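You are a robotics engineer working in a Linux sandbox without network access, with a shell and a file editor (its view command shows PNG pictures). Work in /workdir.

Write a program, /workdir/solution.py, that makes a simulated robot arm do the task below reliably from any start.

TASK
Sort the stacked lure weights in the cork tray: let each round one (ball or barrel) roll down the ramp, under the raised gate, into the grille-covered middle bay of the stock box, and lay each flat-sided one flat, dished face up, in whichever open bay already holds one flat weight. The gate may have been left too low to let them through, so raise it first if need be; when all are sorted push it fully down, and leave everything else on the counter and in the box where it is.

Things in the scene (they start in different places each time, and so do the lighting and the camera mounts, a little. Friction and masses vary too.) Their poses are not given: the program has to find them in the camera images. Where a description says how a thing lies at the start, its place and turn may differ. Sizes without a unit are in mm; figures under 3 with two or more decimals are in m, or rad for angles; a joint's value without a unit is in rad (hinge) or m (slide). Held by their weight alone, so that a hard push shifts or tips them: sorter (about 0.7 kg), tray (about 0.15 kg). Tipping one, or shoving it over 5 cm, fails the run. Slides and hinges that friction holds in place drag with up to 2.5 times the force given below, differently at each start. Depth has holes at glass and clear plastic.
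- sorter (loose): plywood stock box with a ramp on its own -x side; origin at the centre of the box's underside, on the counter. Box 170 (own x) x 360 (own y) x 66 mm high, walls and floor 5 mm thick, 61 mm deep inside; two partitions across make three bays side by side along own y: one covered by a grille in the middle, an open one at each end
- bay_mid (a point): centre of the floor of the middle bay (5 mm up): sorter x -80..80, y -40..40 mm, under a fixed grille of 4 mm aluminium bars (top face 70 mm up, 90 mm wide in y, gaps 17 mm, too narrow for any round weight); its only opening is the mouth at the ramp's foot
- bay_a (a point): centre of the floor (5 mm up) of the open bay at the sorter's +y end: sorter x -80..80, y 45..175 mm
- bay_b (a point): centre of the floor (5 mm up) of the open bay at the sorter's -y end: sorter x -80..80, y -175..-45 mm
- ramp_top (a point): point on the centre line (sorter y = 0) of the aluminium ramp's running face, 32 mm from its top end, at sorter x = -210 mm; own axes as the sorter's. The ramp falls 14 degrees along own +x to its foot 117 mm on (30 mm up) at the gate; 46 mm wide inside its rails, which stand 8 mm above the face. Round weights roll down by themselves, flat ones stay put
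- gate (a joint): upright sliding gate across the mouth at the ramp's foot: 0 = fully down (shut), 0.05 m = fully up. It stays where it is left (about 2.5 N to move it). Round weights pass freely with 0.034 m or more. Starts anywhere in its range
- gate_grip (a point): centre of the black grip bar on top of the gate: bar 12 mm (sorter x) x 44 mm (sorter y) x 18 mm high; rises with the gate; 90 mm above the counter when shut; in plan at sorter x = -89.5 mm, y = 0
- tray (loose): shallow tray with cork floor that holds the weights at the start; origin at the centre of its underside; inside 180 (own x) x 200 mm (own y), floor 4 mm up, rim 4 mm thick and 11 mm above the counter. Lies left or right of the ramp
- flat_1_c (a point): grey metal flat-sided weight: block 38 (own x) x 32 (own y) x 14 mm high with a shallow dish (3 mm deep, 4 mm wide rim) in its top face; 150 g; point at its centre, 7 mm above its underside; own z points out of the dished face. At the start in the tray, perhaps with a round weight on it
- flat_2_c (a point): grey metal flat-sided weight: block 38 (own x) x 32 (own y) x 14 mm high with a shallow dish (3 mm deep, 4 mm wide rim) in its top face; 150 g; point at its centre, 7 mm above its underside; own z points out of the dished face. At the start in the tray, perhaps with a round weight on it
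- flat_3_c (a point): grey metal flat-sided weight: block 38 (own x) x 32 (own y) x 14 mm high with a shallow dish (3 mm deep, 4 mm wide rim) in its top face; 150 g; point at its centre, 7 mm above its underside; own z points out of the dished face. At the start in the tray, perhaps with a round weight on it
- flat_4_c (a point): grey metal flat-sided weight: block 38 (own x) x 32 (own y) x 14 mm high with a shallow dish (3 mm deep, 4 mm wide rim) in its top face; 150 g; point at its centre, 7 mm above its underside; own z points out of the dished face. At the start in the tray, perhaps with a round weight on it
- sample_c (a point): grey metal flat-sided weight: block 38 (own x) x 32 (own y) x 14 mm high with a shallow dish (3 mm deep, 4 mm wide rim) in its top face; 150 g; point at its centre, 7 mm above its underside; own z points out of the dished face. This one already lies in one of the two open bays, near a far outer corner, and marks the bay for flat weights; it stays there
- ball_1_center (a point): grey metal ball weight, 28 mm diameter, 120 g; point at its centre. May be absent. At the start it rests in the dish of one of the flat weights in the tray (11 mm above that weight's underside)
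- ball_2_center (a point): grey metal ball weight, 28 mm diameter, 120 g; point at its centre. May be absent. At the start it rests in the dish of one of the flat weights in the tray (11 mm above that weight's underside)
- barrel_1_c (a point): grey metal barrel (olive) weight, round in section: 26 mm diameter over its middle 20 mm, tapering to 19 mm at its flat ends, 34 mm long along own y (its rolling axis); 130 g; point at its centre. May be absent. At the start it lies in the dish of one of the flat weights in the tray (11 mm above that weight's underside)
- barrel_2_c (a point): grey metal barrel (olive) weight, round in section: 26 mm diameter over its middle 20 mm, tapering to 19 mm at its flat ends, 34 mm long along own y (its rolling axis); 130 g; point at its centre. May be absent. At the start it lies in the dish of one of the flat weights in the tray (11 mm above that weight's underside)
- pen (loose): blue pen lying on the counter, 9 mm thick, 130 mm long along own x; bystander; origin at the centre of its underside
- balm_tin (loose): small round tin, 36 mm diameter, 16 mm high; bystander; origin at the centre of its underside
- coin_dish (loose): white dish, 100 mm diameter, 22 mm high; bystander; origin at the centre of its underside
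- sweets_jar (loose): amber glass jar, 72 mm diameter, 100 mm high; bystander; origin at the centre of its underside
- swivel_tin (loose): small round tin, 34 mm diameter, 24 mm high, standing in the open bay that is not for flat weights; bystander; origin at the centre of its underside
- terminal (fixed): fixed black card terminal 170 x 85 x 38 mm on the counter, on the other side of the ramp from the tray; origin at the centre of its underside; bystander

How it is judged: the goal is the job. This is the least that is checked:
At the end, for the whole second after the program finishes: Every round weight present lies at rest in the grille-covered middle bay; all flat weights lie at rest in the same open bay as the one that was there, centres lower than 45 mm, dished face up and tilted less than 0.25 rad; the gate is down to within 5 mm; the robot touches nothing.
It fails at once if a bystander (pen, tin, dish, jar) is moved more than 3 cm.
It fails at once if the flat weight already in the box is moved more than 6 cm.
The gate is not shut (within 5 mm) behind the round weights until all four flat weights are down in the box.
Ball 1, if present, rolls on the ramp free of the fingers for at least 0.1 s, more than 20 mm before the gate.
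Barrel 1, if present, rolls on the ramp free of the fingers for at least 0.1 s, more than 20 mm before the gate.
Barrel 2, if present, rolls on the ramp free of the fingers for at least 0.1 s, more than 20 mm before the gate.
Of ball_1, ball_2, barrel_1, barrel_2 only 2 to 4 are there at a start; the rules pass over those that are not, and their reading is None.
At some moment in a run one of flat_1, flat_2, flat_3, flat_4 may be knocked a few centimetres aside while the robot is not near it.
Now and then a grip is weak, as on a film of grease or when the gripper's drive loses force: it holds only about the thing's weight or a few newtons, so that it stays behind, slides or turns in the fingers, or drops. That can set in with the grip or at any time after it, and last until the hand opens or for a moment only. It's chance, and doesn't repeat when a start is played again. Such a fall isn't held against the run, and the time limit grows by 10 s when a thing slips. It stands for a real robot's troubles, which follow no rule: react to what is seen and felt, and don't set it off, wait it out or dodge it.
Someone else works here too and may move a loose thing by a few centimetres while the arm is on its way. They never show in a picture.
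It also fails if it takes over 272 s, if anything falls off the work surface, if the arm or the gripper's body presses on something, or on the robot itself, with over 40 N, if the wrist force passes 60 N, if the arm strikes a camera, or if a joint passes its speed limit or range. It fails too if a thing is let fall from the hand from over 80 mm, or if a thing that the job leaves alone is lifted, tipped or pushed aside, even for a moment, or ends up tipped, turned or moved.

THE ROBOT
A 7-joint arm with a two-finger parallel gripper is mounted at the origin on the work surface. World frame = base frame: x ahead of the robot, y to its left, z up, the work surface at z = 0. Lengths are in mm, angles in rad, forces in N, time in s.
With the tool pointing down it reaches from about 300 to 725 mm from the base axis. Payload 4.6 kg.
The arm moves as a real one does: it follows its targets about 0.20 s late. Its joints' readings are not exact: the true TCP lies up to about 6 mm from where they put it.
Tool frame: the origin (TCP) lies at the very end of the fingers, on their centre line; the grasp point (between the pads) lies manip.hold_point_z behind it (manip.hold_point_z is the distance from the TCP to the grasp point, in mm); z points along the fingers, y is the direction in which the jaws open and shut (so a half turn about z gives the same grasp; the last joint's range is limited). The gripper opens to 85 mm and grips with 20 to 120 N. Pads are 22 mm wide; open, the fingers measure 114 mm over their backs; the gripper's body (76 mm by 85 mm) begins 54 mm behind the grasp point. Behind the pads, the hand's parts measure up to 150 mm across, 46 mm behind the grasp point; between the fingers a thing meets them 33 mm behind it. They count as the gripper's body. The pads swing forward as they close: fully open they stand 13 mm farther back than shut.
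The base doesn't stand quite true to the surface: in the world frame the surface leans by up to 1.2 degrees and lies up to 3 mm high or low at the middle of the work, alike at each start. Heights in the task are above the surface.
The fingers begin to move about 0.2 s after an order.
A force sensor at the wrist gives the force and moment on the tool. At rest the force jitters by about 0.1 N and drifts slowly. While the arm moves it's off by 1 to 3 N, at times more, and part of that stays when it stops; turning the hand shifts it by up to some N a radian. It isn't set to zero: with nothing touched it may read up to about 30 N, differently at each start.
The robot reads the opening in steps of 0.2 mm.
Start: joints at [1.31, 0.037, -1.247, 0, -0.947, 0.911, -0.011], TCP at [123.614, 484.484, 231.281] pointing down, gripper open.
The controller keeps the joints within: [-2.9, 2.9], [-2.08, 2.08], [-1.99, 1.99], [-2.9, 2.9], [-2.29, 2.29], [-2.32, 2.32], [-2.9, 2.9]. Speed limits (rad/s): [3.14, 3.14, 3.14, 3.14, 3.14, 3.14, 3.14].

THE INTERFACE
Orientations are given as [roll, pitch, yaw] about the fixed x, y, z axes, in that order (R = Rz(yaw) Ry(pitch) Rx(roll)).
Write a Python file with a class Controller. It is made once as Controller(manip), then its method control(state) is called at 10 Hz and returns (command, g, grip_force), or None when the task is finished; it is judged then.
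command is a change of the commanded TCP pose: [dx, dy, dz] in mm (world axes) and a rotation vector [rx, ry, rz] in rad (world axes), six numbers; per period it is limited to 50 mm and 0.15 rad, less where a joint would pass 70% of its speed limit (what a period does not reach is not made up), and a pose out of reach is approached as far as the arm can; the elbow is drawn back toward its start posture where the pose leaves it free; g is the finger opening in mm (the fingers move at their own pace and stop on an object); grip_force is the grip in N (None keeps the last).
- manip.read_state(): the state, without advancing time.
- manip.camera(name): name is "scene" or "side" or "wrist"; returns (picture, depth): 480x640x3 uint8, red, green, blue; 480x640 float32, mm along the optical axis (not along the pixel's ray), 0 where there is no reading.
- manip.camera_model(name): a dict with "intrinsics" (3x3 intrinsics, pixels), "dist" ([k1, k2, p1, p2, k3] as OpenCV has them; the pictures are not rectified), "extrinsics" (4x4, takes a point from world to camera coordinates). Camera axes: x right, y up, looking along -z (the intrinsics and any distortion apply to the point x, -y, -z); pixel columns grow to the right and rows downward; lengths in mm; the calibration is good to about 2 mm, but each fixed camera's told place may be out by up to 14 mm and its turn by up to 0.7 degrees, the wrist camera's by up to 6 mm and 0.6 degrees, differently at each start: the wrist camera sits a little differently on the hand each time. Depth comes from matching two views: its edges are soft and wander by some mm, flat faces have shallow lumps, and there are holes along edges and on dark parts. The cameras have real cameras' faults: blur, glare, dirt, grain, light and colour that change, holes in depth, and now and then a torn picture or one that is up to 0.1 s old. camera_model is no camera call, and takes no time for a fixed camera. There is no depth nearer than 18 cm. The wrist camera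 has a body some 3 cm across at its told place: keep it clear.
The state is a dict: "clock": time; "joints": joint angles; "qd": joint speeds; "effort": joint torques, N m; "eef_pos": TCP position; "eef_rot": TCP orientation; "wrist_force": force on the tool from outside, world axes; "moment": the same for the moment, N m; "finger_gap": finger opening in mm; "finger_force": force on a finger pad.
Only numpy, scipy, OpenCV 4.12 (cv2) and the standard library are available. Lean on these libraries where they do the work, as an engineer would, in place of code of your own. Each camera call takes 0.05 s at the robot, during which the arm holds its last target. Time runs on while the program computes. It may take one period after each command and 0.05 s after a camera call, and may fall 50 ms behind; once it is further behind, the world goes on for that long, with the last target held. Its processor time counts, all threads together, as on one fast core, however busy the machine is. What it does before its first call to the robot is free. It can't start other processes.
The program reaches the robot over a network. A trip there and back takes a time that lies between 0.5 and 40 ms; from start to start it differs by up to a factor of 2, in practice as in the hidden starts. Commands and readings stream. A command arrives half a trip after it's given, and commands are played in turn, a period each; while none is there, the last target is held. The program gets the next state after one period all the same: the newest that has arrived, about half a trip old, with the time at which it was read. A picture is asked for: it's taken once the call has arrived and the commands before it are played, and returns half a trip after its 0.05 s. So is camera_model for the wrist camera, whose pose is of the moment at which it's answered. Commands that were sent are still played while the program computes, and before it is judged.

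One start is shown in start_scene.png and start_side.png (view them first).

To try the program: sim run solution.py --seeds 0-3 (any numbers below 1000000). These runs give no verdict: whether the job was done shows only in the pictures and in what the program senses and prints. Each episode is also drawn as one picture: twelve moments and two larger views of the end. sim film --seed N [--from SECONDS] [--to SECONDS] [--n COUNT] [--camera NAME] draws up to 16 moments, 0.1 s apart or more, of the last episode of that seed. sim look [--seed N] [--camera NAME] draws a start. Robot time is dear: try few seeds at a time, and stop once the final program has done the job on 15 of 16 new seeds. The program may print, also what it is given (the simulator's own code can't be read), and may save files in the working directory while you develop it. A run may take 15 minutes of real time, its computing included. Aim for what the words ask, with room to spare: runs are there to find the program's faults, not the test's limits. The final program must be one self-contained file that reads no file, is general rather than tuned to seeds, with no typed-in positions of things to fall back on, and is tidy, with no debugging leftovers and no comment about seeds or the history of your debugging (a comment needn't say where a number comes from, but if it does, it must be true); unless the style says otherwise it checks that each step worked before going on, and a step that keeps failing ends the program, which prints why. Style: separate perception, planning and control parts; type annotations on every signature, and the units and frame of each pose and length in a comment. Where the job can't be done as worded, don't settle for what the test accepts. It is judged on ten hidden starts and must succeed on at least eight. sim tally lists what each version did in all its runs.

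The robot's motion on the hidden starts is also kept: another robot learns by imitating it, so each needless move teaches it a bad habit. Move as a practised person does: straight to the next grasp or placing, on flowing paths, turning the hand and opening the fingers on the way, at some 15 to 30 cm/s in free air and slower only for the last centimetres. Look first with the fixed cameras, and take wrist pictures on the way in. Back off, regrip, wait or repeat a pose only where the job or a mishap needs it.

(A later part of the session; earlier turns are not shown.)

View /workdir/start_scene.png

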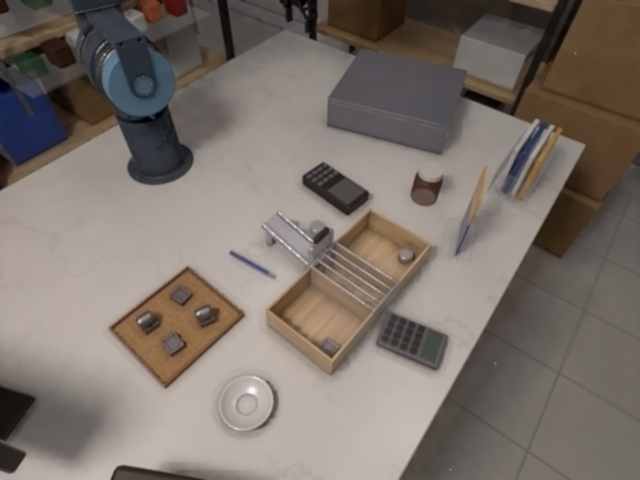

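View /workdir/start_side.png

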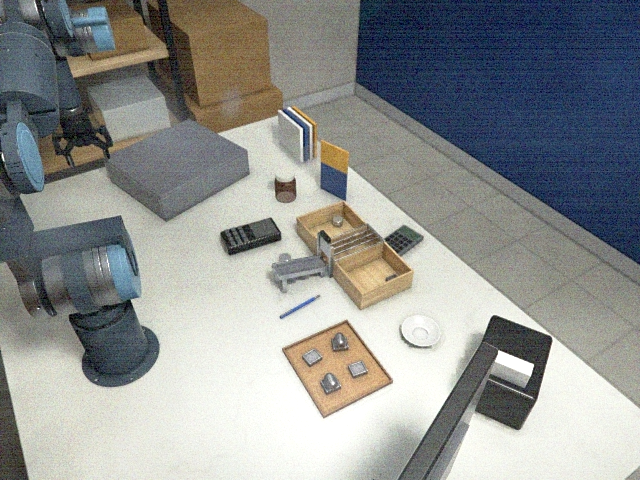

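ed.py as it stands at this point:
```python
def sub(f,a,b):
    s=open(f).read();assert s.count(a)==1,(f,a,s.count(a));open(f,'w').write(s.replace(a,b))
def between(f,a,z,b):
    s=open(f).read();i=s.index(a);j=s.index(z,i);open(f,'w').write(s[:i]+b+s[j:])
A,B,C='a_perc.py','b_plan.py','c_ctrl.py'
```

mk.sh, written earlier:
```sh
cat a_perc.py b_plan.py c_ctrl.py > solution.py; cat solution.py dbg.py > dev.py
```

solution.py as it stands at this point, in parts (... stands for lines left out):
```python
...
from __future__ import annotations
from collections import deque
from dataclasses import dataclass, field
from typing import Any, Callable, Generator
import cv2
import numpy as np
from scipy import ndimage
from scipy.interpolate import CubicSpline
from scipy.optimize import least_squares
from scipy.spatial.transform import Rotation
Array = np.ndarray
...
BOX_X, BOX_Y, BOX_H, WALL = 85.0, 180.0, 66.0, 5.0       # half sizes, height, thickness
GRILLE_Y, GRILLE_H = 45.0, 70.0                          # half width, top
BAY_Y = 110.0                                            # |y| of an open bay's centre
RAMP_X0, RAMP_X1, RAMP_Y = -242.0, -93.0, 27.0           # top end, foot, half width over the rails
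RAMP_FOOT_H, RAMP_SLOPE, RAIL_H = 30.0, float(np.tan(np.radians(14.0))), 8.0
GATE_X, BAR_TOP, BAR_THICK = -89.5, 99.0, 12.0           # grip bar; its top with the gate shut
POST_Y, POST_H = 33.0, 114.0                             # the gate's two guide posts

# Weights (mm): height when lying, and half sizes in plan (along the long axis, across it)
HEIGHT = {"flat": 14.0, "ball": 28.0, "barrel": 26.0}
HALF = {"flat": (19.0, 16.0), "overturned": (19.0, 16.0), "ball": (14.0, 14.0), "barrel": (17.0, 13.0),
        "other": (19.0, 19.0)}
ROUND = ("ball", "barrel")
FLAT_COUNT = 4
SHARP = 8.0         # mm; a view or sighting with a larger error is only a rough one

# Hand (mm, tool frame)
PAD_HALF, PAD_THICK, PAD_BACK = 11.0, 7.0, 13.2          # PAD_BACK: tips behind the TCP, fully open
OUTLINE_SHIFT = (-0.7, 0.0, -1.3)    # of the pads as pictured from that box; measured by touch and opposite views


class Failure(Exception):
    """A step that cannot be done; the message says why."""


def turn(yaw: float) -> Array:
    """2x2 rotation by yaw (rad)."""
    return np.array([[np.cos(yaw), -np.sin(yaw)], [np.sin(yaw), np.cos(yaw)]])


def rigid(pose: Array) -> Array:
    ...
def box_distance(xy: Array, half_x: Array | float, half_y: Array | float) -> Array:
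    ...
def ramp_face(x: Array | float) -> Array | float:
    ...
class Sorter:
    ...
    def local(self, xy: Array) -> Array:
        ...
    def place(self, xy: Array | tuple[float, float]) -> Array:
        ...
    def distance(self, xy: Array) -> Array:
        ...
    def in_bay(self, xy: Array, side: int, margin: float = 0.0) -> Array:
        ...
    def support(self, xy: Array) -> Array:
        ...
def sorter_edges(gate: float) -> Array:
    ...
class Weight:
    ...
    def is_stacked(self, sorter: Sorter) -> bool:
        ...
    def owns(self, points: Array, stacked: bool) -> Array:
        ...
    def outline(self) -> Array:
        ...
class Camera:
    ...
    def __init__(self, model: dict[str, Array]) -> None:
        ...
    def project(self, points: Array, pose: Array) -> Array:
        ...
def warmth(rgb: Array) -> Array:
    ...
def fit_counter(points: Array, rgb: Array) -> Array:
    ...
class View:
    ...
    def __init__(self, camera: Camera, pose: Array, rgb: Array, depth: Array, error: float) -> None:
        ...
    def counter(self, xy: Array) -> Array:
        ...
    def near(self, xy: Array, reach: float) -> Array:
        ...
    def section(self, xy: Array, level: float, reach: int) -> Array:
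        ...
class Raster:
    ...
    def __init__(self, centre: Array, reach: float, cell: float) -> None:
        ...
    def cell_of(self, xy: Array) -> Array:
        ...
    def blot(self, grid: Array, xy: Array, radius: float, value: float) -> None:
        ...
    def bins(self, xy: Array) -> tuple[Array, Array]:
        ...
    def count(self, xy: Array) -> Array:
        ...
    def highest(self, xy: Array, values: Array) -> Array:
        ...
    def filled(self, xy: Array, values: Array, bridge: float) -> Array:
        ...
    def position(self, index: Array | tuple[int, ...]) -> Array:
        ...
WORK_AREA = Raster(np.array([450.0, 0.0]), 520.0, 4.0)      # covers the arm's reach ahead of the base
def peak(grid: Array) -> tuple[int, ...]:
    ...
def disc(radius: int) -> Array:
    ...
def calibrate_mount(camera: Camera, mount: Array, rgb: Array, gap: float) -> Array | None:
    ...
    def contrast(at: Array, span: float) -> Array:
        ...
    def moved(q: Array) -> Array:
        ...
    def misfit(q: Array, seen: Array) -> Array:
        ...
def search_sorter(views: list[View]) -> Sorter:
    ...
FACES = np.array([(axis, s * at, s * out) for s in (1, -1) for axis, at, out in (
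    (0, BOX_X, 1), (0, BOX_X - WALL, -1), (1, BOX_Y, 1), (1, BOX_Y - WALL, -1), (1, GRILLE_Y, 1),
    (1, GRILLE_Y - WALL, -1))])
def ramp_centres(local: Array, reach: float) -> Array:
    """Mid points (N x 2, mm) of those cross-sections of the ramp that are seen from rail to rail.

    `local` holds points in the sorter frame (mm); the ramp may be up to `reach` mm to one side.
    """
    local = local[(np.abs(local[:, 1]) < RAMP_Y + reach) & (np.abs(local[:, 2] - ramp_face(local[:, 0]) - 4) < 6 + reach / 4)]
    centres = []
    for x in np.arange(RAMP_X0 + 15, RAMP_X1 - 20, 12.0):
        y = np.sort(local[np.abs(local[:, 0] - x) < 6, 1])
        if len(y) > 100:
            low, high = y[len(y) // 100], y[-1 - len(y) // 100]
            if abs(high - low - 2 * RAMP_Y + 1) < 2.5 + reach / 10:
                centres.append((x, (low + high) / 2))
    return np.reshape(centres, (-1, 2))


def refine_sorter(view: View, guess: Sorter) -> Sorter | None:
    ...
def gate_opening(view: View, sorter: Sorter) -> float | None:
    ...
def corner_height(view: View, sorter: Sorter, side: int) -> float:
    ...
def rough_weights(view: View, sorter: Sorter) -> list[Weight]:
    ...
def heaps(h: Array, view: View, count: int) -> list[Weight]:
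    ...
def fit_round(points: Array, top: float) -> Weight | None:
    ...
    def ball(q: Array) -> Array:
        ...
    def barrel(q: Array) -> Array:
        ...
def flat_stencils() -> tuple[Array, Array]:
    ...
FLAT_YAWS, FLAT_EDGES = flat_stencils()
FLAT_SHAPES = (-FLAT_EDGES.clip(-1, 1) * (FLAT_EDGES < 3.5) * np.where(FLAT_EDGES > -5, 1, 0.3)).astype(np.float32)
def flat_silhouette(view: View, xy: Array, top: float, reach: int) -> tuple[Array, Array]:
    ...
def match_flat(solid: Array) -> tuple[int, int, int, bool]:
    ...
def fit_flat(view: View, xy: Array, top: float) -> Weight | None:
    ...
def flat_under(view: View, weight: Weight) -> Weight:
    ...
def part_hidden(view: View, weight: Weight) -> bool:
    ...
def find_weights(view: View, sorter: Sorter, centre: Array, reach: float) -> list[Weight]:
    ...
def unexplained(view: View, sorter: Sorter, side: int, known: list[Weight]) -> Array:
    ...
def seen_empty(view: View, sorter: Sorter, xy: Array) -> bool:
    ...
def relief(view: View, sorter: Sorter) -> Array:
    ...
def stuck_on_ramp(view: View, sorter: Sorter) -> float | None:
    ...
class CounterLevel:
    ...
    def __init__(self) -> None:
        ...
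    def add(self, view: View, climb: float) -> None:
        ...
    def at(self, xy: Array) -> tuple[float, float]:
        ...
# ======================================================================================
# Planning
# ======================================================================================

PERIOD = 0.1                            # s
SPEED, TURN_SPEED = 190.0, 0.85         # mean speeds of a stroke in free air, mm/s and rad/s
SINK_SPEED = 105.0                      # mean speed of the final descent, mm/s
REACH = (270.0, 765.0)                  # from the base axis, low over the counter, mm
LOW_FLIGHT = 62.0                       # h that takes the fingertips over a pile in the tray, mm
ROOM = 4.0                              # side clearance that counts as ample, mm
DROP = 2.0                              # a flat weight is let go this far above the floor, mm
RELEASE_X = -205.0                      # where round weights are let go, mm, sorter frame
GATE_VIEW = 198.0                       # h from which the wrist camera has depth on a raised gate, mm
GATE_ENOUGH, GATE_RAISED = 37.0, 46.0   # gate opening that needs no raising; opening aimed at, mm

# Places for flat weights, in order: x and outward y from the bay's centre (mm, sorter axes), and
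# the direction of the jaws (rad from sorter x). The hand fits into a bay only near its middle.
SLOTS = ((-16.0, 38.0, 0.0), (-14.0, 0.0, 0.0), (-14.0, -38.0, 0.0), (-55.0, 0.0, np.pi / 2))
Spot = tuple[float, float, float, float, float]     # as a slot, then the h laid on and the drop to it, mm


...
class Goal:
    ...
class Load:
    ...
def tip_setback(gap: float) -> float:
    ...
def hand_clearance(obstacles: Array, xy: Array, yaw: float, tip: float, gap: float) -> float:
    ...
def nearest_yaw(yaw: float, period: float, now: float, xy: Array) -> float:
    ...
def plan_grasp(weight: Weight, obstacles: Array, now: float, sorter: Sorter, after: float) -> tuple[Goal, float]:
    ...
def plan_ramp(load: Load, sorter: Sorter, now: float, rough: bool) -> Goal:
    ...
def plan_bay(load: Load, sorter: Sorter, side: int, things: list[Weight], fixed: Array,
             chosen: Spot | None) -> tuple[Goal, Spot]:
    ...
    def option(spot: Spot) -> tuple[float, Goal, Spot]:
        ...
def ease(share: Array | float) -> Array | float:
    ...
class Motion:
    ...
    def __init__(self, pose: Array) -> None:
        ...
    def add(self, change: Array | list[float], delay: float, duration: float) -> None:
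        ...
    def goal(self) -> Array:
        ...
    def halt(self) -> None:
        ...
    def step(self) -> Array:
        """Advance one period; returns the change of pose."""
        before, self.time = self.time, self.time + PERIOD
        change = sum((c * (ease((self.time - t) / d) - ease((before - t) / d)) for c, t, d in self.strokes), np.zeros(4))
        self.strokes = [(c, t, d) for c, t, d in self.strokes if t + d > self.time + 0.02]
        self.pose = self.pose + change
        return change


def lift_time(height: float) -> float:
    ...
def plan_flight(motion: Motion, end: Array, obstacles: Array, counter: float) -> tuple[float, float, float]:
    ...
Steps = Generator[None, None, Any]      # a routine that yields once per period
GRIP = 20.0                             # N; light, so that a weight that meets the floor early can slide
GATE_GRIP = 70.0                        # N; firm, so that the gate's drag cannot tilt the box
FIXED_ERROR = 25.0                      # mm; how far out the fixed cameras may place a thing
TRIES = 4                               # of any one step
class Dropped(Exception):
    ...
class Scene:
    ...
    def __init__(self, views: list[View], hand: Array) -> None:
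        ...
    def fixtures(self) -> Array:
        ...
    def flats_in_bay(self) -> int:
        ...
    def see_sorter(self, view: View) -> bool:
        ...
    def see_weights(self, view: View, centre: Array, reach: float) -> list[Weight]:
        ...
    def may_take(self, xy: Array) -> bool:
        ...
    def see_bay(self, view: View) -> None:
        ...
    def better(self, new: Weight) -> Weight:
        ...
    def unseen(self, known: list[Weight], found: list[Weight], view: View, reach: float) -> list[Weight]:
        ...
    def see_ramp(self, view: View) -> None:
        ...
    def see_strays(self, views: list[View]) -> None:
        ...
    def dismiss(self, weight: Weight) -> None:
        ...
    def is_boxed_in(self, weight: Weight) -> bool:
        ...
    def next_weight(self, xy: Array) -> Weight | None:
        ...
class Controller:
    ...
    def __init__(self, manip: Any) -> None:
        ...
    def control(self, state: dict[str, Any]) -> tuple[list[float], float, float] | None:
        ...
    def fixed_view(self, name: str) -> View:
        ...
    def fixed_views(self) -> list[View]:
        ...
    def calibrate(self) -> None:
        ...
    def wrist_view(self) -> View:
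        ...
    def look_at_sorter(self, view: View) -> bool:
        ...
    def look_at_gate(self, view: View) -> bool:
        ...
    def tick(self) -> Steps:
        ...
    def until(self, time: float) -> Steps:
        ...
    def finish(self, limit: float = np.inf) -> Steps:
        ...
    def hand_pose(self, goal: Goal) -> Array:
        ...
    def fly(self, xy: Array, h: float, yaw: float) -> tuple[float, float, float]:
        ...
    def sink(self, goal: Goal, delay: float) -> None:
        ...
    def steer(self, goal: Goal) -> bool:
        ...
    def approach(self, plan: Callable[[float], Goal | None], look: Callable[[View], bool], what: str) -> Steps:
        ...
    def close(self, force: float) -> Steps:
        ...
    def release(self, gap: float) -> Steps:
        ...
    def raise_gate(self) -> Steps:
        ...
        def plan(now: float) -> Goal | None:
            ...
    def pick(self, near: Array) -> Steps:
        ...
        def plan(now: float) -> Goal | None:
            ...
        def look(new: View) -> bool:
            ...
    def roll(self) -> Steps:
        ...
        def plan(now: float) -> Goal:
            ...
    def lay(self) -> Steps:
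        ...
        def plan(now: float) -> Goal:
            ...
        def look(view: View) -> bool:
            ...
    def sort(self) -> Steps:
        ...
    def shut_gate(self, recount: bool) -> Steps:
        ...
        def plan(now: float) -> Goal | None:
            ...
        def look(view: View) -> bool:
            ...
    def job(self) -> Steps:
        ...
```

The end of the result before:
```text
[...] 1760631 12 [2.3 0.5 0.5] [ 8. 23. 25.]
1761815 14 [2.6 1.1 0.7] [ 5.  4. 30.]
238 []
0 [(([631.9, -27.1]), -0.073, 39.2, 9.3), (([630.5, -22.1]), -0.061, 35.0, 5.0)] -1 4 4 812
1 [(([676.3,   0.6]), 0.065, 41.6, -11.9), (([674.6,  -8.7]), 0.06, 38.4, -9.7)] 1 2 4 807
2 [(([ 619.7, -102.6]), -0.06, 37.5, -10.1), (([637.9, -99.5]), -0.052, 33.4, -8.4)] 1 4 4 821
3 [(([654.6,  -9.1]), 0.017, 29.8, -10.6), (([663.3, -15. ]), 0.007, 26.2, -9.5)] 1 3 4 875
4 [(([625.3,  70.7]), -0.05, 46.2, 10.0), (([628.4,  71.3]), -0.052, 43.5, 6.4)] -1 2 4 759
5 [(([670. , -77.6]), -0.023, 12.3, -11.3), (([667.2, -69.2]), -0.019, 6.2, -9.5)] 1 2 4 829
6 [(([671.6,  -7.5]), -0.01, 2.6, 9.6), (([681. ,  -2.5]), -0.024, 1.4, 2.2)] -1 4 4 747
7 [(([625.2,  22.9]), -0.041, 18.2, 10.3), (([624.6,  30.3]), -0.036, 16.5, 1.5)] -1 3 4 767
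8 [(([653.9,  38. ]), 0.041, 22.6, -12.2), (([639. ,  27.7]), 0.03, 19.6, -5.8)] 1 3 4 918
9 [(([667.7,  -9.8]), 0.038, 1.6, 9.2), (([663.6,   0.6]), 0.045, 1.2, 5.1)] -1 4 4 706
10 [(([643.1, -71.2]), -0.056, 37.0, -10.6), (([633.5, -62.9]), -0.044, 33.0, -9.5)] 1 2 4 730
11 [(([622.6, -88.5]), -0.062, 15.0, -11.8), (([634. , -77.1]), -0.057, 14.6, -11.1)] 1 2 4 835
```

```bash
cd /workdir; awk 'length>120{print FILENAME": "FNR": "length}' solution.py; python3 -m pyflakes solution.py 2>&1 | head; python3 - <<'E'
import ast,re
s=open('solution.py').read();t=ast.parse(s)
for n in ast.walk(t):
    if isinstance(n,ast.FunctionDef):
        if n.returns is None or any(a.annotation is None and a.arg!='self' for a in n.args.args): print('ann',n.name)
        if len(re.findall(r'\b'+n.name+r'\b',s))<2: print('unused',n.name)
for n in t.body:
    if isinstance(n,ast.Assign):
        for x in ast.walk(n.targets[0]):
            if isinstance(x,ast.Name) and len(re.findall(r'\b'+x.id+r'\b',s))<2: print('unused',x.id)
E
cat c_ctrl.py
```

```text
solution.py: 372: 126
solution.py: 851: 121
solution.py: 1392: 123
unused control

# ======================================================================================
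# Control
# ======================================================================================

Steps = Generator[None, None, Any]      # a routine that yields once per period
GRIP = 20.0                             # N; light, so that a weight that meets the floor early can slide
GATE_GRIP = 70.0                        # N; firm, so that the gate's drag cannot tilt the box
FIXED_ERROR = 25.0                      # mm; how far out the fixed cameras may place a thing
TRIES = 4                               # of any one step


class Dropped(Exception):
    """The fingers have closed on nothing while carrying."""


class Scene:
    """What is known of the things on the counter, kept up to date from the pictures."""

    def __init__(self, views: list[View], hand: Array) -> None:
        """Start from the fixed cameras' views, the sharper one first, with the hand over a map point."""
        guess = search_sorter(views)
        fits = [(view, pose) for view in views if (pose := refine_sorter(view, guess)) is not None]
        if not fits:
            raise Failure("the stock box was not recognised")
        self.sorter = Sorter(np.mean([p.xy for _, p in fits], axis=0), float(np.mean([p.yaw for _, p in fits])))
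        self.sorter_error = views[0].error      # mm
        openings = [g for view, pose in fits if (g := gate_opening(view, pose)) is not None]
        self.gate = openings[0] if openings else GATE_ENOUGH - 1    # how far it is up, mm; if unseen, look
        # The tin in the other bay stands 10 mm taller than the flat weight that marks ours.
        tin_side = np.nanmean([corner_height(v, p, 1) - corner_height(v, p, -1) for v, p in fits] + [0.0])
        self.side = -1 if tin_side > 0 else 1               # sign of sorter y of the bay for flat weights
        self.loose = max((rough_weights(view, pose) for view, pose in fits), key=len)
        if not self.loose:
            raise Failure("no weights were found in the tray")
        for weight in self.loose:
            weight.xy = weight.xy + self.sorter.xy - fits[0][1].xy
        self.rounds = sum(w.kind in ROUND for w in self.loose)
        self.in_bay: list[Weight] = []                      # what lies in the bay for flat weights
        self.bay_clutter = np.empty((0, 3))                 # and parts of things there, mm, map frame
        self.dismissed: list[Array] = []                    # map points where a weight was sought in vain
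        self.boxed_in: list[Array] = []                     # and where one could not be grasped
        self.overturned = False                             # a flat weight was seen lying dish down
        self.level = CounterLevel()
        self.before = [relief(view, self.sorter) for view in views]
        cells = WORK_AREA.position(np.indices(self.before[0].shape).reshape(2, -1).T)
        for grid in self.before:
            for weight in self.loose:
                WORK_AREA.blot(grid, weight.xy, 50.0, 0.0)
        h = self.before[0].ravel()
        along = np.clip(cells @ hand / (hand @ hand), 0, 1)
        robot = np.linalg.norm(cells - along[:, None] * hand, axis=1) < 200
        tall = (h > 25) & (h < 350) & ~robot & (self.sorter.distance(cells) > 30)
        self.clutter = np.c_[cells, h][tall][::3]           # tall bystanders, mm, map frame

    def fixtures(self) -> Array:
        """Points (N x 3, mm, map frame) on the sorter's top edges and on tall bystanders."""
        edges = sorter_edges(self.gate)
        return np.vstack([np.c_[self.sorter.place(edges[:, :2]), edges[:, 2]], self.clutter])

    def flats_in_bay(self) -> int:
        """How many flat weights lie in their bay; one on top of another counts for both."""
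        layers = [(w.top - WALL) / HEIGHT["flat"] for w in self.in_bay]
        return sum(round(n) for w, n in zip(self.in_bay, layers)
                   if w.kind == "flat" or w.kind == "other" and abs(n - 1) < 0.2)

    def see_sorter(self, view: View) -> bool:
        """Update the sorter's pose from a wrist view; False if the view does not show it."""
        pose = refine_sorter(view, self.sorter)
        if pose is None:
            return False
        if view.error < SHARP or self.sorter_error > SHARP:
            for weight in self.in_bay:
                weight.xy = pose.place(self.sorter.local(weight.xy))
                weight.yaw += pose.yaw - self.sorter.yaw
            self.sorter, self.sorter_error = pose, min(view.error, SHARP)
        return True

    def see_weights(self, view: View, centre: Array, reach: float) -> list[Weight]:
        """Update the weights within `reach` mm of a map point; returns the loose ones seen."""
        found = [self.better(w) for w in find_weights(view, self.sorter, centre, reach)]
        laid = [w for w in found if self.sorter.in_bay(w.xy, self.side) and w.kind not in ROUND]
        loose = [w for w in found if w.kind in HEIGHT and w not in laid and self.may_take(w.xy)]
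        laid = [w for w in laid if w.kind == "flat" or w.error < SHARP]
        self.overturned |= any(w.kind == "overturned" and w.error < SHARP and self.may_take(w.xy) for w in found)
        self.in_bay = laid + self.unseen(self.in_bay, laid, view, 25.0)
        self.loose = loose + self.unseen(self.loose, loose + laid, view, 35.0)
        return loose

    def may_take(self, xy: Array) -> bool:
        """Whether a map point is within reach and no bystander stood there at the start."""
        i, j = WORK_AREA.cell_of(xy)
        patch = self.before[0][max(i - 3, 0):i + 4, max(j - 3, 0):j + 4]
        return REACH[0] < np.linalg.norm(xy) < REACH[1] and (patch.size == 0 or np.median(patch) < 11)

    def see_bay(self, view: View) -> None:
        """Update what lies in the bay for flat weights from a wrist view."""
        self.see_weights(view, self.sorter.place((0.0, self.side * BAY_Y)), 80.0)
        self.bay_clutter = unexplained(view, self.sorter, self.side, self.in_bay)

    def better(self, new: Weight) -> Weight:
        """A sighting, or in its place an earlier and clearly better one that it bears out."""
        return next((w for w in self.loose + self.in_bay
                     if w.error + 4 < new.error and abs(w.top - new.top) < 5
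                     and np.linalg.norm(w.xy - new.xy) < new.error), new)

    def unseen(self, known: list[Weight], found: list[Weight], view: View, reach: float) -> list[Weight]:
        """The known things that the view neither shows within `reach` mm nor shows to be gone."""
        return [w for w in known if all(np.linalg.norm(w.xy - f.xy) > reach for f in found)
                and not (view.error < SHARP and seen_empty(view, self.sorter, w.xy))]

    def see_ramp(self, view: View) -> None:
        """Note, from a fixed camera, a round weight that has stopped on the ramp."""
        x = stuck_on_ramp(view, refine_sorter(view, self.sorter) or self.sorter)
        if x is not None:
            print("A round weight seems to have stopped on the ramp.")
            self.loose.append(Weight("ball", self.sorter.place((x, 0.0)), 0.0, ramp_face(x) + 28, view.error))

    def see_strays(self, views: list[View]) -> None:
        """Note, from the fixed cameras, weight-sized heaps that were not there before."""
        for view, before in zip(views, self.before):
            sorter = refine_sorter(view, self.sorter) or self.sorter
            h = relief(view, sorter)
            new = (cv2.dilate(h, disc(2)) < 55) & (h > cv2.dilate(before, disc(1)) + 7)
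            for heap in heaps(h * cv2.morphologyEx(new.astype(np.uint8), cv2.MORPH_OPEN, disc(2)), view, 8):
                points = view.near(heap.xy, 10.0)
                rise = points[:, 2] - sorter.support(points[:, :2])
                solid = ((rise > 9) & (rise < 45)).sum() > max(18, 0.7 * len(points))
                known = any(np.linalg.norm(heap.xy - xy) < 40 for xy in [w.xy for w in self.loose] + self.dismissed)
                if solid and not known and self.may_take(heap.xy) and not sorter.in_bay(heap.xy, self.side):
                    heap.xy = self.sorter.place(sorter.local(heap.xy))
                    self.loose.append(heap)

    def dismiss(self, weight: Weight) -> None:
        """Forget a supposed weight that a close look did not bear out, and search there no more."""
        self.loose = [w for w in self.loose if w is not weight]
        self.dismissed.append(weight.xy)

    def is_boxed_in(self, weight: Weight) -> bool:
        """Whether the fingers had no room round this weight when it was last tried."""
        return any(np.linalg.norm(weight.xy - xy) < 8 for xy in self.boxed_in)

    def next_weight(self, xy: Array) -> Weight | None:
        """The loose weight to take next: boxed-in ones last, round ones first, the nearest to a map point."""
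        return min(self.loose, default=None,
                   key=lambda w: (self.is_boxed_in(w), w.kind not in ROUND, np.linalg.norm(w.xy - xy)))


class Controller:
    """Runs the job as one routine that is resumed each period."""

    def __init__(self, manip: Any) -> None:
        self.manip = manip
        self.routine = self.job()
        self.state: dict[str, Any] = {}
        self.past: deque[dict[str, Any]] = deque(maxlen=6)      # the latest states
        self.motion: Motion | None = None
        self.gap, self.grip = 85.0, GRIP        # finger orders, mm and N
        self.load: Load | None = None
        self.cameras: dict[str, Camera] = {}
        self.mount = np.eye(4)                  # wrist camera in the tool frame, mm
        self.scene: Scene | None = None
        self.rolled = self.laid = 0             # weights let go on the ramp and in the bay
        self.ramp_used = False                  # since it was last seen to be clear
        self.sorter_misses = 0                  # wrist views in a row that did not show it

    def control(self, state: dict[str, Any]) -> tuple[list[float], float, float] | None:
        """One period: the change of TCP pose (mm, rad, world axes), finger opening (mm) and grip (N)."""
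        self.state = state
        self.past.append(state)
        if self.motion is None:
            self.motion = Motion(np.r_[state["eef_pos"], state["eef_rot"][2]])
        try:
            next(self.routine)
        except StopIteration:
            return None
        except Failure as reason:
            print(f"Stopped: {reason}.")
            return None
        dx, dy, dz, dyaw = self.motion.step().tolist()
        return [dx, dy, dz, 0.0, 0.0, dyaw], self.gap, self.grip

    # ---- pictures ----

    def fixed_view(self, name: str) -> View:
        """A view from a fixed camera."""
        model = self.manip.camera_model(name)
        if name not in self.cameras:
            self.cameras[name] = Camera(model)
        return View(self.cameras[name], np.linalg.inv(model["extrinsics"]), *self.manip.camera(name), FIXED_ERROR)

    def fixed_views(self) -> list[View]:
        """A view from each fixed camera, the sharper one first."""
        return [self.fixed_view("scene"), self.fixed_view("side")]

    def calibrate(self) -> None:
        """Find how the wrist camera sits on the hand, which is still and open."""
        model = self.manip.camera_model("wrist")
        camera = self.cameras["wrist"] = Camera(model)
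        tool = rigid(np.r_[self.state["eef_pos"], self.state["eef_rot"]])
        told = np.linalg.inv(tool) @ np.linalg.inv(model["extrinsics"])
        for _ in range(TRIES):
            rgb, depth = self.manip.camera("wrist")
            mount = calibrate_mount(camera, told, rgb, self.state["finger_gap"])
            if mount is not None:
                self.mount = mount
                self.scene.level.add(View(camera, tool @ mount, rgb, depth, 1.0), 0.0)
                return
        raise Failure("the fingers were not recognised in the wrist picture")

    def wrist_view(self) -> View:
        """A wrist view, placed where the moving hand was when it was taken.

        That is 0.05 s before it comes back. A picture that is up to 0.1 s older gives itself away,
        while the hand rises or sinks, by showing the counter at the wrong height.
        """
        rgb, depth = self.manip.camera("wrist")
        self.past.append(self.manip.read_state())
        times, index = np.unique([s["clock"] for s in self.past], return_index=True)
        poses = np.array([np.r_[s["eef_pos"], s["eef_rot"]] for s in self.past])[index]
        track = CubicSpline(times, np.c_[poses[:, :3], np.unwrap(poses[:, 3:], axis=0)])
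        moments = times[-1] - 0.05 - np.linspace(0, 0.11, 23)
        speed = track(moments[0], 1)
        error = float(0.5 + 0.05 * (np.linalg.norm(speed[:2]) + 100 * abs(speed[5])))
        view = View(self.cameras["wrist"], rigid(track(moments[0])) @ self.mount, rgb, depth, error)
        level, spread = self.scene.level.at(view.pose[:2, 3])
        too_high = view.counter(view.pose[:2, 3]) - level
        if abs(speed[2]) > 15 and abs(too_high) > 0.8 + 1.5 * spread:
            moment = moments[np.abs(track(moments)[:, 2] - track(moments[0])[2] + too_high).argmin()]
            if moment < moments[0]:
                return View(self.cameras["wrist"], rigid(track(moment)) @ self.mount, rgb, depth, error)
        self.scene.level.add(view, float(speed[2]))
        return view

    def look_at_sorter(self, view: View) -> bool:
        """Follow the sorter in a wrist view; once it is lost there, find it with the fixed cameras."""
        if self.scene.see_sorter(view):
            self.sorter_misses = 0
            return True
        self.sorter_misses += view.error < SHARP
        if self.sorter_misses > 1:
            self.motion.halt()
            self.scene.sorter, self.scene.sorter_error = search_sorter(self.fixed_views()), FIXED_ERROR
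            self.sorter_misses = 0
        return False

    def look_at_gate(self, view: View) -> bool:
        """Update the sorter and the gate's opening from a wrist view above the gate."""
        if not self.look_at_sorter(view):
            return False
        opening = gate_opening(view, self.scene.sorter)
        if opening is not None and view.error < SHARP:
            self.scene.gate = opening
        return opening is not None

    # ---- moves ----

    def tick(self) -> Steps:
        """Let one period pass, minding the load."""
        yield
        if self.load is not None:
            squeeze = self.load.width - self.state["finger_gap"]
            if squeeze > 9:
                raise Dropped
            self.load.slid |= abs(squeeze) > 0.3 or self.state["finger_force"] < 0.7 * GRIP

    def until(self, time: float) -> Steps:
        """Go on until the commands have reached a time (s)."""
        while self.motion.time < time - PERIOD / 2:
            yield from self.tick()

    def finish(self, limit: float = np.inf) -> Steps:
< truncated lines 277-285 >
...             self.motion.add([0, 0, self.load.sag, 0], 0.0, 2 * PERIOD)
            yield from self.tick()
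            if self.state["wrist_force"][2] - rest > limit:
                self.motion.halt()
                self.motion.add([0, 0, self.state["eef_pos"][2] + 1 - self.motion.pose[2], 0], 0.0, PERIOD)
                yield from self.tick()
                return False
        return True

    def hand_pose(self, goal: Goal) -> Array:
        """The hand pose (mm, rad, world frame) that puts the fingertips at the goal."""
        return np.r_[goal.xy, self.scene.level.at(goal.xy)[0] + goal.tip - tip_setback(goal.width), goal.yaw]

    def fly(self, xy: Array, h: float, yaw: float) -> tuple[float, float, float]:
        """Start an arc to a height (mm) over a map point; returns the times of `plan_flight`."""
        counter = self.scene.level.at(xy)[0]
        return plan_flight(self.motion, np.r_[xy, counter + h, yaw], self.scene.fixtures()[::2], counter)

    def sink(self, goal: Goal, delay: float) -> None:
        """Start the last descent to a goal in `delay` s."""
        depth = self.motion.goal()[2] - self.hand_pose(goal)[2]
        self.motion.add([0, 0, -depth, 0], delay, max(0.9, depth / SINK_SPEED))

    def steer(self, goal: Goal) -> bool:
        """Bend the running descent to a corrected goal, easing off if need be; False if that is too far."""
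        change = self.hand_pose(goal) - self.motion.goal()
        aside, turned = np.linalg.norm(change[:2]), abs(change[3])
        if aside > 20 or turned > 0.35 or abs(change[2]) > 15:
            return False
        if aside < 7 and turned < 0.2 and abs(change[2]) < 8:
            self.motion.add(change, 0.0, 0.4)
        else:
            self.motion.halt()
            self.motion.add((self.hand_pose(goal) - self.motion.pose) * [1, 1, 0, 1], 0.0, 0.4)
            self.sink(goal, 0.1)
        return True

    def approach(self, plan: Callable[[float], Goal | None], look: Callable[[View], bool], what: str) -> Steps:
        """Fly to a goal and start down to it in one sweep, steering by wrist pictures on the way in.

        `plan` gives the goal for a hand at a yaw, and `look` takes in a view and says if it showed
        the goal. Returns the goal while the descent still runs, or None if there no longer is one.
        """
        blind = 0
        for _ in range(2 * TRIES):
            goal = plan(self.motion.pose[3])
            if goal is None:
                return None
            start = self.motion.time
            delay, duration, ready = self.fly(goal.xy, goal.hover + 25 * min(blind, 2), goal.yaw)
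            yield from self.until(start + delay)
            if self.load is None:
                self.gap = goal.gap
            if duration > 1.0 and (goal.rough or self.scene.level.at(goal.xy)[1] > 1.5):
                yield from self.until(start + delay + duration - 0.35)
                look(self.wrist_view())
                goal = plan(self.motion.goal()[3])
                if goal is None or np.linalg.norm(goal.xy - self.motion.goal()[:2]) > 50 or not self.motion.strokes:
                    self.motion.halt()
                    continue
                change = (self.hand_pose(goal) - self.motion.goal()) * [1, 1, 0, 1]
                time = max(0.4, abs(change[3]) / TURN_SPEED)
                self.motion.add(change, 0.0, time)
                ready = max(ready, self.motion.time - start + time - 0.2)
            yield from self.until(start + ready)
            self.sink(goal, 0.0)
            yield from self.until(self.motion.time + 0.4)
            seen = look(self.wrist_view())
            goal = plan(self.motion.goal()[3])
            seen = seen and goal is not None and (blind > 0 or not goal.rough)
            if seen and self.steer(goal):
                if self.load is None:
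                    self.gap = goal.gap
                return goal
            blind += not seen
            self.motion.halt()
        raise Failure(f"the wrist camera could not make out {what}")

    def close(self, force: float) -> Steps:
        """Close the fingers with a force (N) until they stop; returns their opening (mm)."""
        self.gap, self.grip = 0.0, force
        gaps = []
        while len(gaps) < 25 and (len(gaps) < 3 or gaps[-2] - gaps[-1] > 0.5 or gaps[0] - gaps[-1] < 1):
            yield
            gaps.append(self.state["finger_gap"])
            if self.ramp_used:          # the arm has to wait here anyway
                self.ramp_used = False
                self.scene.see_ramp(self.fixed_view("scene"))
        if np.linalg.norm(self.state["eef_pos"] - self.motion.pose[:3]) > 5:    # an order was out of reach
            self.motion.pose[:3] = self.state["eef_pos"]
        return gaps[-1]

    def release(self, gap: float) -> Steps:
        """Open the fingers to `gap` mm, and go on as soon as they are letting go."""
        held, self.load, self.gap = self.state["finger_gap"], None, gap
        for _ in range(20):
            yield
            if self.state["finger_gap"] > min(held + 1.5, gap - 1):
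                return
        raise Failure("the fingers did not open")

    # ---- the job ----

    def raise_gate(self) -> Steps:
        """Pull the gate up by its bar if it is too low, and check that it stayed up."""
        scene = self.scene

        def plan(now: float) -> Goal | None:
            """Pads across the bar's thickness, between the posts."""
            if scene.gate >= GATE_ENOUGH:
                return None
            xy = scene.sorter.place((GATE_X, 0.0))
            yaw = nearest_yaw(scene.sorter.yaw + np.pi / 2, np.pi, now, xy)
            return Goal(xy, BAR_TOP + scene.gate - 15, yaw, GATE_VIEW, BAR_THICK, 34.0, scene.sorter_error > SHARP)

        for _ in range(TRIES):
            goal = yield from self.approach(plan, self.look_at_gate, "the gate")
            if goal is None:
                return
            if (yield from self.finish(12.0)) and abs((yield from self.close(GATE_GRIP)) - BAR_THICK) < 5:
                self.motion.add([0, 0, GATE_RAISED - scene.gate, 0], 0.0, 0.4 + (GATE_RAISED - scene.gate) / 90)
                yield from self.finish()
                yield
            yield from self.release(goal.gap)
            self.motion.add([0, 0, scene.level.at(goal.xy)[0] + GATE_VIEW - self.motion.pose[2], 0], 0.0, 0.5)
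            yield from self.until(self.motion.time + 0.6)
            self.look_at_gate(self.wrist_view())
        if scene.gate < GATE_ENOUGH:
            raise Failure("the gate would not stay up")

    def pick(self, near: Array) -> Steps:
        """Grasp the next loose weight, near a map point; returns it, or None if that did not work."""
        scene = self.scene
        weight, view, room, looks = scene.next_weight(near), None, np.inf, 0
        to_bay = scene.sorter.yaw + scene.side * (np.pi / 2 - SLOTS[min(self.laid, len(SLOTS) - 1)][2])

        def plan(now: float) -> Goal | None:
            """The grasp for the weight now nearest to where the chosen one was."""
            nonlocal weight, room
            weight = scene.next_weight(weight.xy) if weight else None
            if weight is None:
                return None
            others = [w.outline() for w in scene.loose + scene.in_bay if w is not weight]
            goal, room = plan_grasp(weight, np.vstack([scene.fixtures(), weight.around] + others), now, scene.sorter,
                                    to_bay if weight.kind == "flat" else scene.sorter.yaw)
            return goal

        def look(new: View) -> bool:
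            """Whether the weight to take next is in this view; one that two looks miss is given up."""
            nonlocal view, looks
            view = new
            if scene.sorter_error > SHARP:
                scene.see_sorter(view)
            found = scene.see_weights(view, weight.xy, 125.0)
            looks = looks + (view.error < SHARP) if weight in scene.loose and weight not in found else 0
            if looks > 1:
                scene.dismiss(weight)
                looks = 0
            return scene.next_weight(weight.xy) in found

        goal = yield from self.approach(plan, look, "the next weight")
        if goal is None:
            return None
        if room < 0.5:
            self.motion.halt()
            if all(scene.is_boxed_in(w) for w in scene.loose):
                raise Failure(f"a {weight.kind} weight lies where the fingers cannot get round it")
            scene.boxed_in.append(weight.xy)
            return None
        if not (yield from self.finish(12.0)):
            return None
        width = yield from self.close(GRIP)
        if min(abs(width - 2 * half) for half in HALF[weight.kind]) > 3.5:
            yield from self.release(max(goal.gap, width + 6))
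            return None
        bottom = weight.top - HEIGHT[weight.kind]
        self.load = Load(weight.kind, width, goal.tip - bottom, float((weight.xy - goal.xy) @ turn(goal.yaw)[:, 0]))
        scene.loose.remove(weight)
        if weight.is_stacked(scene.sorter):
            scene.loose.append(flat_under(view, weight))
        return weight

    def roll(self) -> Steps:
        """Let the round weight in the hand go on the ramp."""
        scene = self.scene

        def plan(now: float) -> Goal:
            """Just over the ramp near its top."""
            return plan_ramp(self.load, scene.sorter, now, scene.sorter_error > SHARP)

        goal = yield from self.approach(plan, self.look_at_sorter, "the ramp")
        yield from self.finish(10.0)
        yield from self.release(goal.gap)
        self.rolled += 1
        self.ramp_used = True

    def lay(self) -> Steps:
        """Lay the flat weight in the hand in its bay."""
        scene, load, spot = self.scene, self.load, None

        def plan(now: float) -> Goal:
            """The place for it, kept to once chosen."""
            nonlocal spot
            fixed = np.vstack([scene.fixtures(), scene.bay_clutter])
            goal, spot = plan_bay(load, scene.sorter, scene.side, scene.in_bay, fixed, spot)
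            return goal

        def look(view: View) -> bool:
            """Update the sorter and what lies in the bay."""
            seen = self.look_at_sorter(view)
            if seen and view.error < SHARP:
                scene.see_bay(view)
            return seen

        goal = yield from self.approach(plan, look, "the bay")
        yield from self.finish(10.0)
        yield from self.release(goal.gap)
        yaw = goal.yaw + (np.pi / 2 if load.width > 35 else 0)
        scene.in_bay.append(Weight("flat", goal.xy + turn(goal.yaw) @ [load.shift, 0], yaw, spot[3] + HEIGHT["flat"], 2.0))
        self.laid += 1

    def sort(self) -> Steps:
        """Carry off all the loose weights that are known of; one that slips is looked for and taken again."""
        scene, misses, slipped = self.scene, 0, None
        while scene.loose:
            if misses > TRIES:
                raise Failure("a weight could not be picked up and kept hold of")
            weight = yield from self.pick(scene.sorter.place((RELEASE_X, 0.0)) if slipped is None else slipped)
            misses, slipped = misses + 1, None
            if weight is None:
                continue
            try:
                yield from self.roll() if weight.kind in ROUND else self.lay()
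                misses = 0
            except Dropped:
                print(f"A {weight.kind} weight slipped from the fingers; looking for it.")
                self.motion.halt()
                self.load, self.gap = None, 50.0
                slipped = np.array(self.state["eef_pos"][:2])
                if np.linalg.norm(slipped - weight.xy) < 25:        # it most likely stayed behind
                    slipped, weight.error = weight.xy, SHARP
                    scene.loose = [w for w in scene.loose if np.linalg.norm(w.xy - slipped) > 15] + [weight]
                else:
                    scene.loose.append(Weight(weight.kind, slipped, self.motion.pose[3] + np.pi / 2, weight.top, 20.0))
            if self.laid >= FLAT_COUNT and misses == 0:
                scene.loose = [w for w in scene.loose if w.kind in ROUND]

    def shut_gate(self, recount: bool) -> Steps:
        """Check from above that all is sorted and, if so, press the gate down; returns whether it is shut.

        On a recount it is enough that all the flat weights were let go in the bay.
        """
        scene, complete = self.scene, True

        def plan(now: float) -> Goal | None:
            """Shut fingertips on top of the bar, the camera over the box."""
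            if scene.loose or not complete:
                return None
            return Goal(scene.sorter.place((GATE_X, 0.0)), BAR_TOP + scene.gate + 3, scene.sorter.yaw, 215.0, 0.0, 0.0)

        def look(view: View) -> bool:
            """Count the flat weights in their bay, the one that marked it included."""
            nonlocal complete
            seen = self.look_at_gate(view)
            if seen and view.error < SHARP:
                scene.see_bay(view)
                complete = scene.flats_in_bay() > FLAT_COUNT or recount and self.laid >= FLAT_COUNT
            return seen

        goal = yield from self.approach(plan, look, "the gate")
        if goal is None:
            return False
        shut = scene.level.at(goal.xy)[0] + BAR_TOP
        self.motion.add([0, 0, shut + 2.5 - self.motion.goal()[2], 0], 0.1, 1.2)
        rest = self.state["wrist_force"][2]
        if (yield from self.finish(20.0)):
            while self.state["wrist_force"][2] - rest < 11 and self.motion.pose[2] > shut - 3:
                self.motion.add([0, 0, -0.35, 0], 0.0, PERIOD)
                yield
        self.motion.add([0, 0, 60, 0], 0.0, 0.6)
        yield from self.finish()
        yield
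        self.look_at_gate(self.wrist_view())
        return scene.gate < 3

    def job(self) -> Steps:
        """The whole job."""
        scene = self.scene = Scene(self.fixed_views(), self.motion.pose[:2])
        self.calibrate()
        for attempt in range(TRIES):
            if scene.loose:
                yield from self.raise_gate()
                yield from self.sort()
            if self.rolled < scene.rounds or self.laid < FLAT_COUNT:
                scene.see_strays(self.fixed_views())
            if not scene.loose and (yield from self.shut_gate(attempt > 0)):
                print(f"Gate shut. {self.rolled} of {scene.rounds} round weights were let go on the ramp; "
                      f"{scene.flats_in_bay() - 1} of {FLAT_COUNT} flat weights were counted in their bay.")
                return
        if scene.flats_in_bay() > FLAT_COUNT and not scene.loose:
            raise Failure("the gate would not go down")
        if scene.overturned:
            raise Failure("a flat weight fell dish down and cannot be turned over, so the gate is left open")
        raise Failure("not all weights were found lying as they should, so the gate is left open")
```

```bash
cd /workdir; python3 - <<'E'
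from ed import *
s=open(C).read();i=s.index('class Scene:');j=s.index('class Controller:');sc=s[i:j];open(C,'w').write(s[:i]+s[j:])
a=open(A).read().rstrip('\n');open(A,'w').write(a+'\n\n\n'+sc.rstrip('\n')+'\n\n')
sub(C,"FIXED_ERROR = 25.0                      # mm; how far out the fixed cameras may place a thing\n","")
sub(B,"REACH = (270.0, 765.0)                  # from the base axis, low over the counter, mm\n","")
sub(B,"GATE_ENOUGH, GATE_RAISED = 37.0, 46.0   # gate opening that needs no raising; opening aimed at, mm\n","")
sub(A,"SHARP = 8.0         # mm; a view or sighting with a larger error is only a rough one\n","")
sub(A,"\n# Weights (mm)","GATE_ENOUGH, GATE_RAISED = 37.0, 46.0                    # opening that needs no raising; opening aimed at\n\n# Weights (mm)")
sub(A,"and opposite views\n","""and opposite views
REACH = (270.0, 765.0)               # of the TCP from the base axis, low over the counter

# Errors of place (mm)
SHARP = 8.0                          # a view or sighting with a larger one is only a rough one
FIXED_ERROR = 25.0                   # of what the fixed cameras show
""")
sub(A,'''    local = local[(np.abs(local[:, 1]) < RAMP_Y + reach) & (np.abs(local[:, 2] - ramp_face(local[:, 0]) - 4) < 6 + reach / 4)]
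''','''    rise = local[:, 2] - ramp_face(local[:, 0])
    local = local[(np.abs(local[:, 1]) < RAMP_Y + reach) & (np.abs(rise - RAIL_H / 2) < 6 + reach / 4)]
''')
sub(B,'''        change = sum((c * (ease((self.time - t) / d) - ease((before - t) / d)) for c, t, d in self.strokes), np.zeros(4))
''','''        change = np.zeros(4)
        for whole, start, duration in self.strokes:
            change += whole * (ease((self.time - start) / duration) - ease((before - start) / duration))
''')
sub(C,'''        scene.in_bay.append(Weight("flat", goal.xy + turn(goal.yaw) @ [load.shift, 0], yaw, spot[3] + HEIGHT["flat"], 2.0))
''','''        xy = goal.xy + turn(goal.yaw) @ [load.shift, 0]
        scene.in_bay.append(Weight("flat", xy, yaw, spot[3] + HEIGHT["flat"], 2.0))
''')
sub(C,"yield from self.until(start + delay)\n","yield from self.until(start + max(delay, 0.3))      # clear of walls before the fingers move\n")
sub(C,"self.load, self.gap = None, 50.0","self.load, self.gap = None, 42.0")
sub(A,"        self.before = [relief(view, self.sorter) for view in views]\n","        self.before = [relief(view, self.sorter) for view in views]     # the start without the weights, mm\n")
E
sh mk.sh; awk 'length>120{print FNR}' solution.py; sed -n 1,62p solution.py; sim run solution.py --seeds 100-107 | sed 's/(forces.*limit)//'
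```

```text
"""Sort lure weights: round ones down the ramp, flat ones into the marked bay, gate shut.

Units are mm, rad, N and s. Frames:
  world   the robot's base frame
  map     world x and y, with h, the height above the counter, in place of z
  sorter  the stock box's own x and y (origin at its centre), and h
  tool    origin at the TCP, z along the fingers, y along the jaws' travel
A hand pose is [x, y, z, yaw] in the world frame; the tool always points down.
"""
from __future__ import annotations

from collections import deque
from dataclasses import dataclass, field
from typing import Any, Callable, Generator

import cv2
import numpy as np
from scipy import ndimage
from scipy.interpolate import CubicSpline
from scipy.optimize import least_squares
from scipy.spatial.transform import Rotation

Array = np.ndarray
cv2.setNumThreads(1)

# Sorter (mm, sorter frame)
BOX_X, BOX_Y, BOX_H, WALL = 85.0, 180.0, 66.0, 5.0       # half sizes, height, thickness
GRILLE_Y, GRILLE_H = 45.0, 70.0                          # half width, top
BAY_Y = 110.0                                            # |y| of an open bay's centre
RAMP_X0, RAMP_X1, RAMP_Y = -242.0, -93.0, 27.0           # top end, foot, half width over the rails
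RAMP_FOOT_H, RAMP_SLOPE, RAIL_H = 30.0, float(np.tan(np.radians(14.0))), 8.0
GATE_X, BAR_TOP, BAR_THICK = -89.5, 99.0, 12.0           # grip bar; its top with the gate shut
POST_Y, POST_H = 33.0, 114.0                             # the gate's two guide posts
GATE_ENOUGH, GATE_RAISED = 37.0, 46.0                    # opening that needs no raising; opening aimed at

# Weights (mm): height when lying, and half sizes in plan (along the long axis, across it)
HEIGHT = {"flat": 14.0, "ball": 28.0, "barrel": 26.0}
HALF = {"flat": (19.0, 16.0), "overturned": (19.0, 16.0), "ball": (14.0, 14.0), "barrel": (17.0, 13.0),
        "other": (19.0, 19.0)}
ROUND = ("ball", "barrel")
FLAT_COUNT = 4

# Hand (mm, tool frame)
PAD_HALF, PAD_THICK, PAD_BACK = 11.0, 7.0, 13.2          # PAD_BACK: tips behind the TCP, fully open
OUTLINE_SHIFT = (-0.7, 0.0, -1.3)    # of the pads as pictured from that box; measured by touch and opposite views
REACH = (270.0, 765.0)               # of the TCP from the base axis, low over the counter

# Errors of place (mm)
SHARP = 8.0                          # a view or sighting with a larger one is only a rough one
FIXED_ERROR = 25.0                   # of what the fixed cameras show


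class Failure(Exception):
    """A step that cannot be done; the message says why."""


def turn(yaw: float) -> Array:
    """2x2 rotation by yaw (rad)."""
    return np.array([[np.cos(yaw), -np.sin(yaw)], [np.sin(yaw), np.cos(yaw)]])


def rigid(pose: Array) -> Array:
seed 100: ran (57.22 s, 0.6 s of it while the program computed)
  peaks : {'wrist_N': 23.77, 'joint_speed': 0.53}; upsets: ['flat_4 knocked at 7.9 s']
  printed:
    Gate shut. 3 of 3 round weights were let go on the ramp; 4 of 4 flat weights were counted in their bay.
seed 101: ran (65.91 s, 0.83 s of it while the program computed)
  peaks : {'wrist_N': 22.92, 'joint_speed': 0.55}; upsets: ['flat_1 knocked at 31.2 s']
  printed:
    Gate shut. 3 of 3 round weights were let go on the ramp; 4 of 4 flat weights were counted in their bay.
seed 102: ran (61.97 s, 0.62 s of it while the program computed)
  peaks : {'wrist_N': 27.13, 'joint_speed': 0.52}; upsets: ['flat_3 knocked at 11.8 s']
  printed:
    Gate shut. 3 of 3 round weights were let go on the ramp; 4 of 4 flat weights were counted in their bay.
seed 103: ran (51.02 s, 0.8 s of it while the program computed)
  peaks : {'wrist_N': 23.1, 'joint_speed': 0.57}; upsets: ['flat_3 knocked at 22.6 s']
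  printed:
    Gate shut. 2 of 2 round weights were let go on the ramp; 4 of 4 flat weights were counted in their bay.
seed 104: ran (64.01 s, 0.71 s of it while the program computed)
  peaks : {'wrist_N': 24.15, 'joint_speed': 0.54}; upsets: ['flat_1 knocked at 29.2 s']
  printed:
    Gate shut. 4 of 4 round weights were let go on the ramp; 4 of 4 flat weights were counted in their bay.
seed 105: ran (54.59 s, 0.69 s of it while the program computed)
  peaks : {'wrist_N': 23.27, 'joint_speed': 0.37}; upsets: ['flat_2 knocked at 29.5 s']
  printed:
    Gate shut. 3 of 3 round weights were let go on the ramp; 4 of 4 flat weights were counted in their bay.
seed 106: ran (55.38 s, 0.95 s of it while the program computed)
  peaks : {'wrist_N': 22.24, 'joint_speed': 0.55}; upsets: ['flat_2 knocked at 43.9 s']
  printed:
    A flat weight slipped from the fingers; looking for it.
    Gate shut. 2 of 2 round weights were let go on the ramp; 4 of 4 flat weights were counted in their bay.
seed 107: ran (56.06 s, 0.77 s of it while the program computed)
  peaks : {'wrist_N': 27.07, 'joint_speed': 0.33}; upsets: ['flat_2 knocked at 51.3 s']
  printed:
    Gate shut. 3 of 3 round weights were let go on the ramp; 4 of 4 flat weights were counted in their bay.
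seed 100 drawn, picture: /workdir/pics/film_54_100.png
seed 101 drawn, picture: /workdir/pics/film_54_101.png
seed 102 drawn, picture: /workdir/pics/film_54_102.png
seed 103 drawn, picture: /workdir/pics/film_54_103.png
seed 104 drawn, picture: /workdir/pics/film_54_104.png
seed 105 drawn, picture: /workdir/pics/film_54_105.png
seed 106 drawn, picture: /workdir/pics/film_54_106.png
seed 107 drawn, picture: /workdir/pics/film_54_107.png
8 run
```

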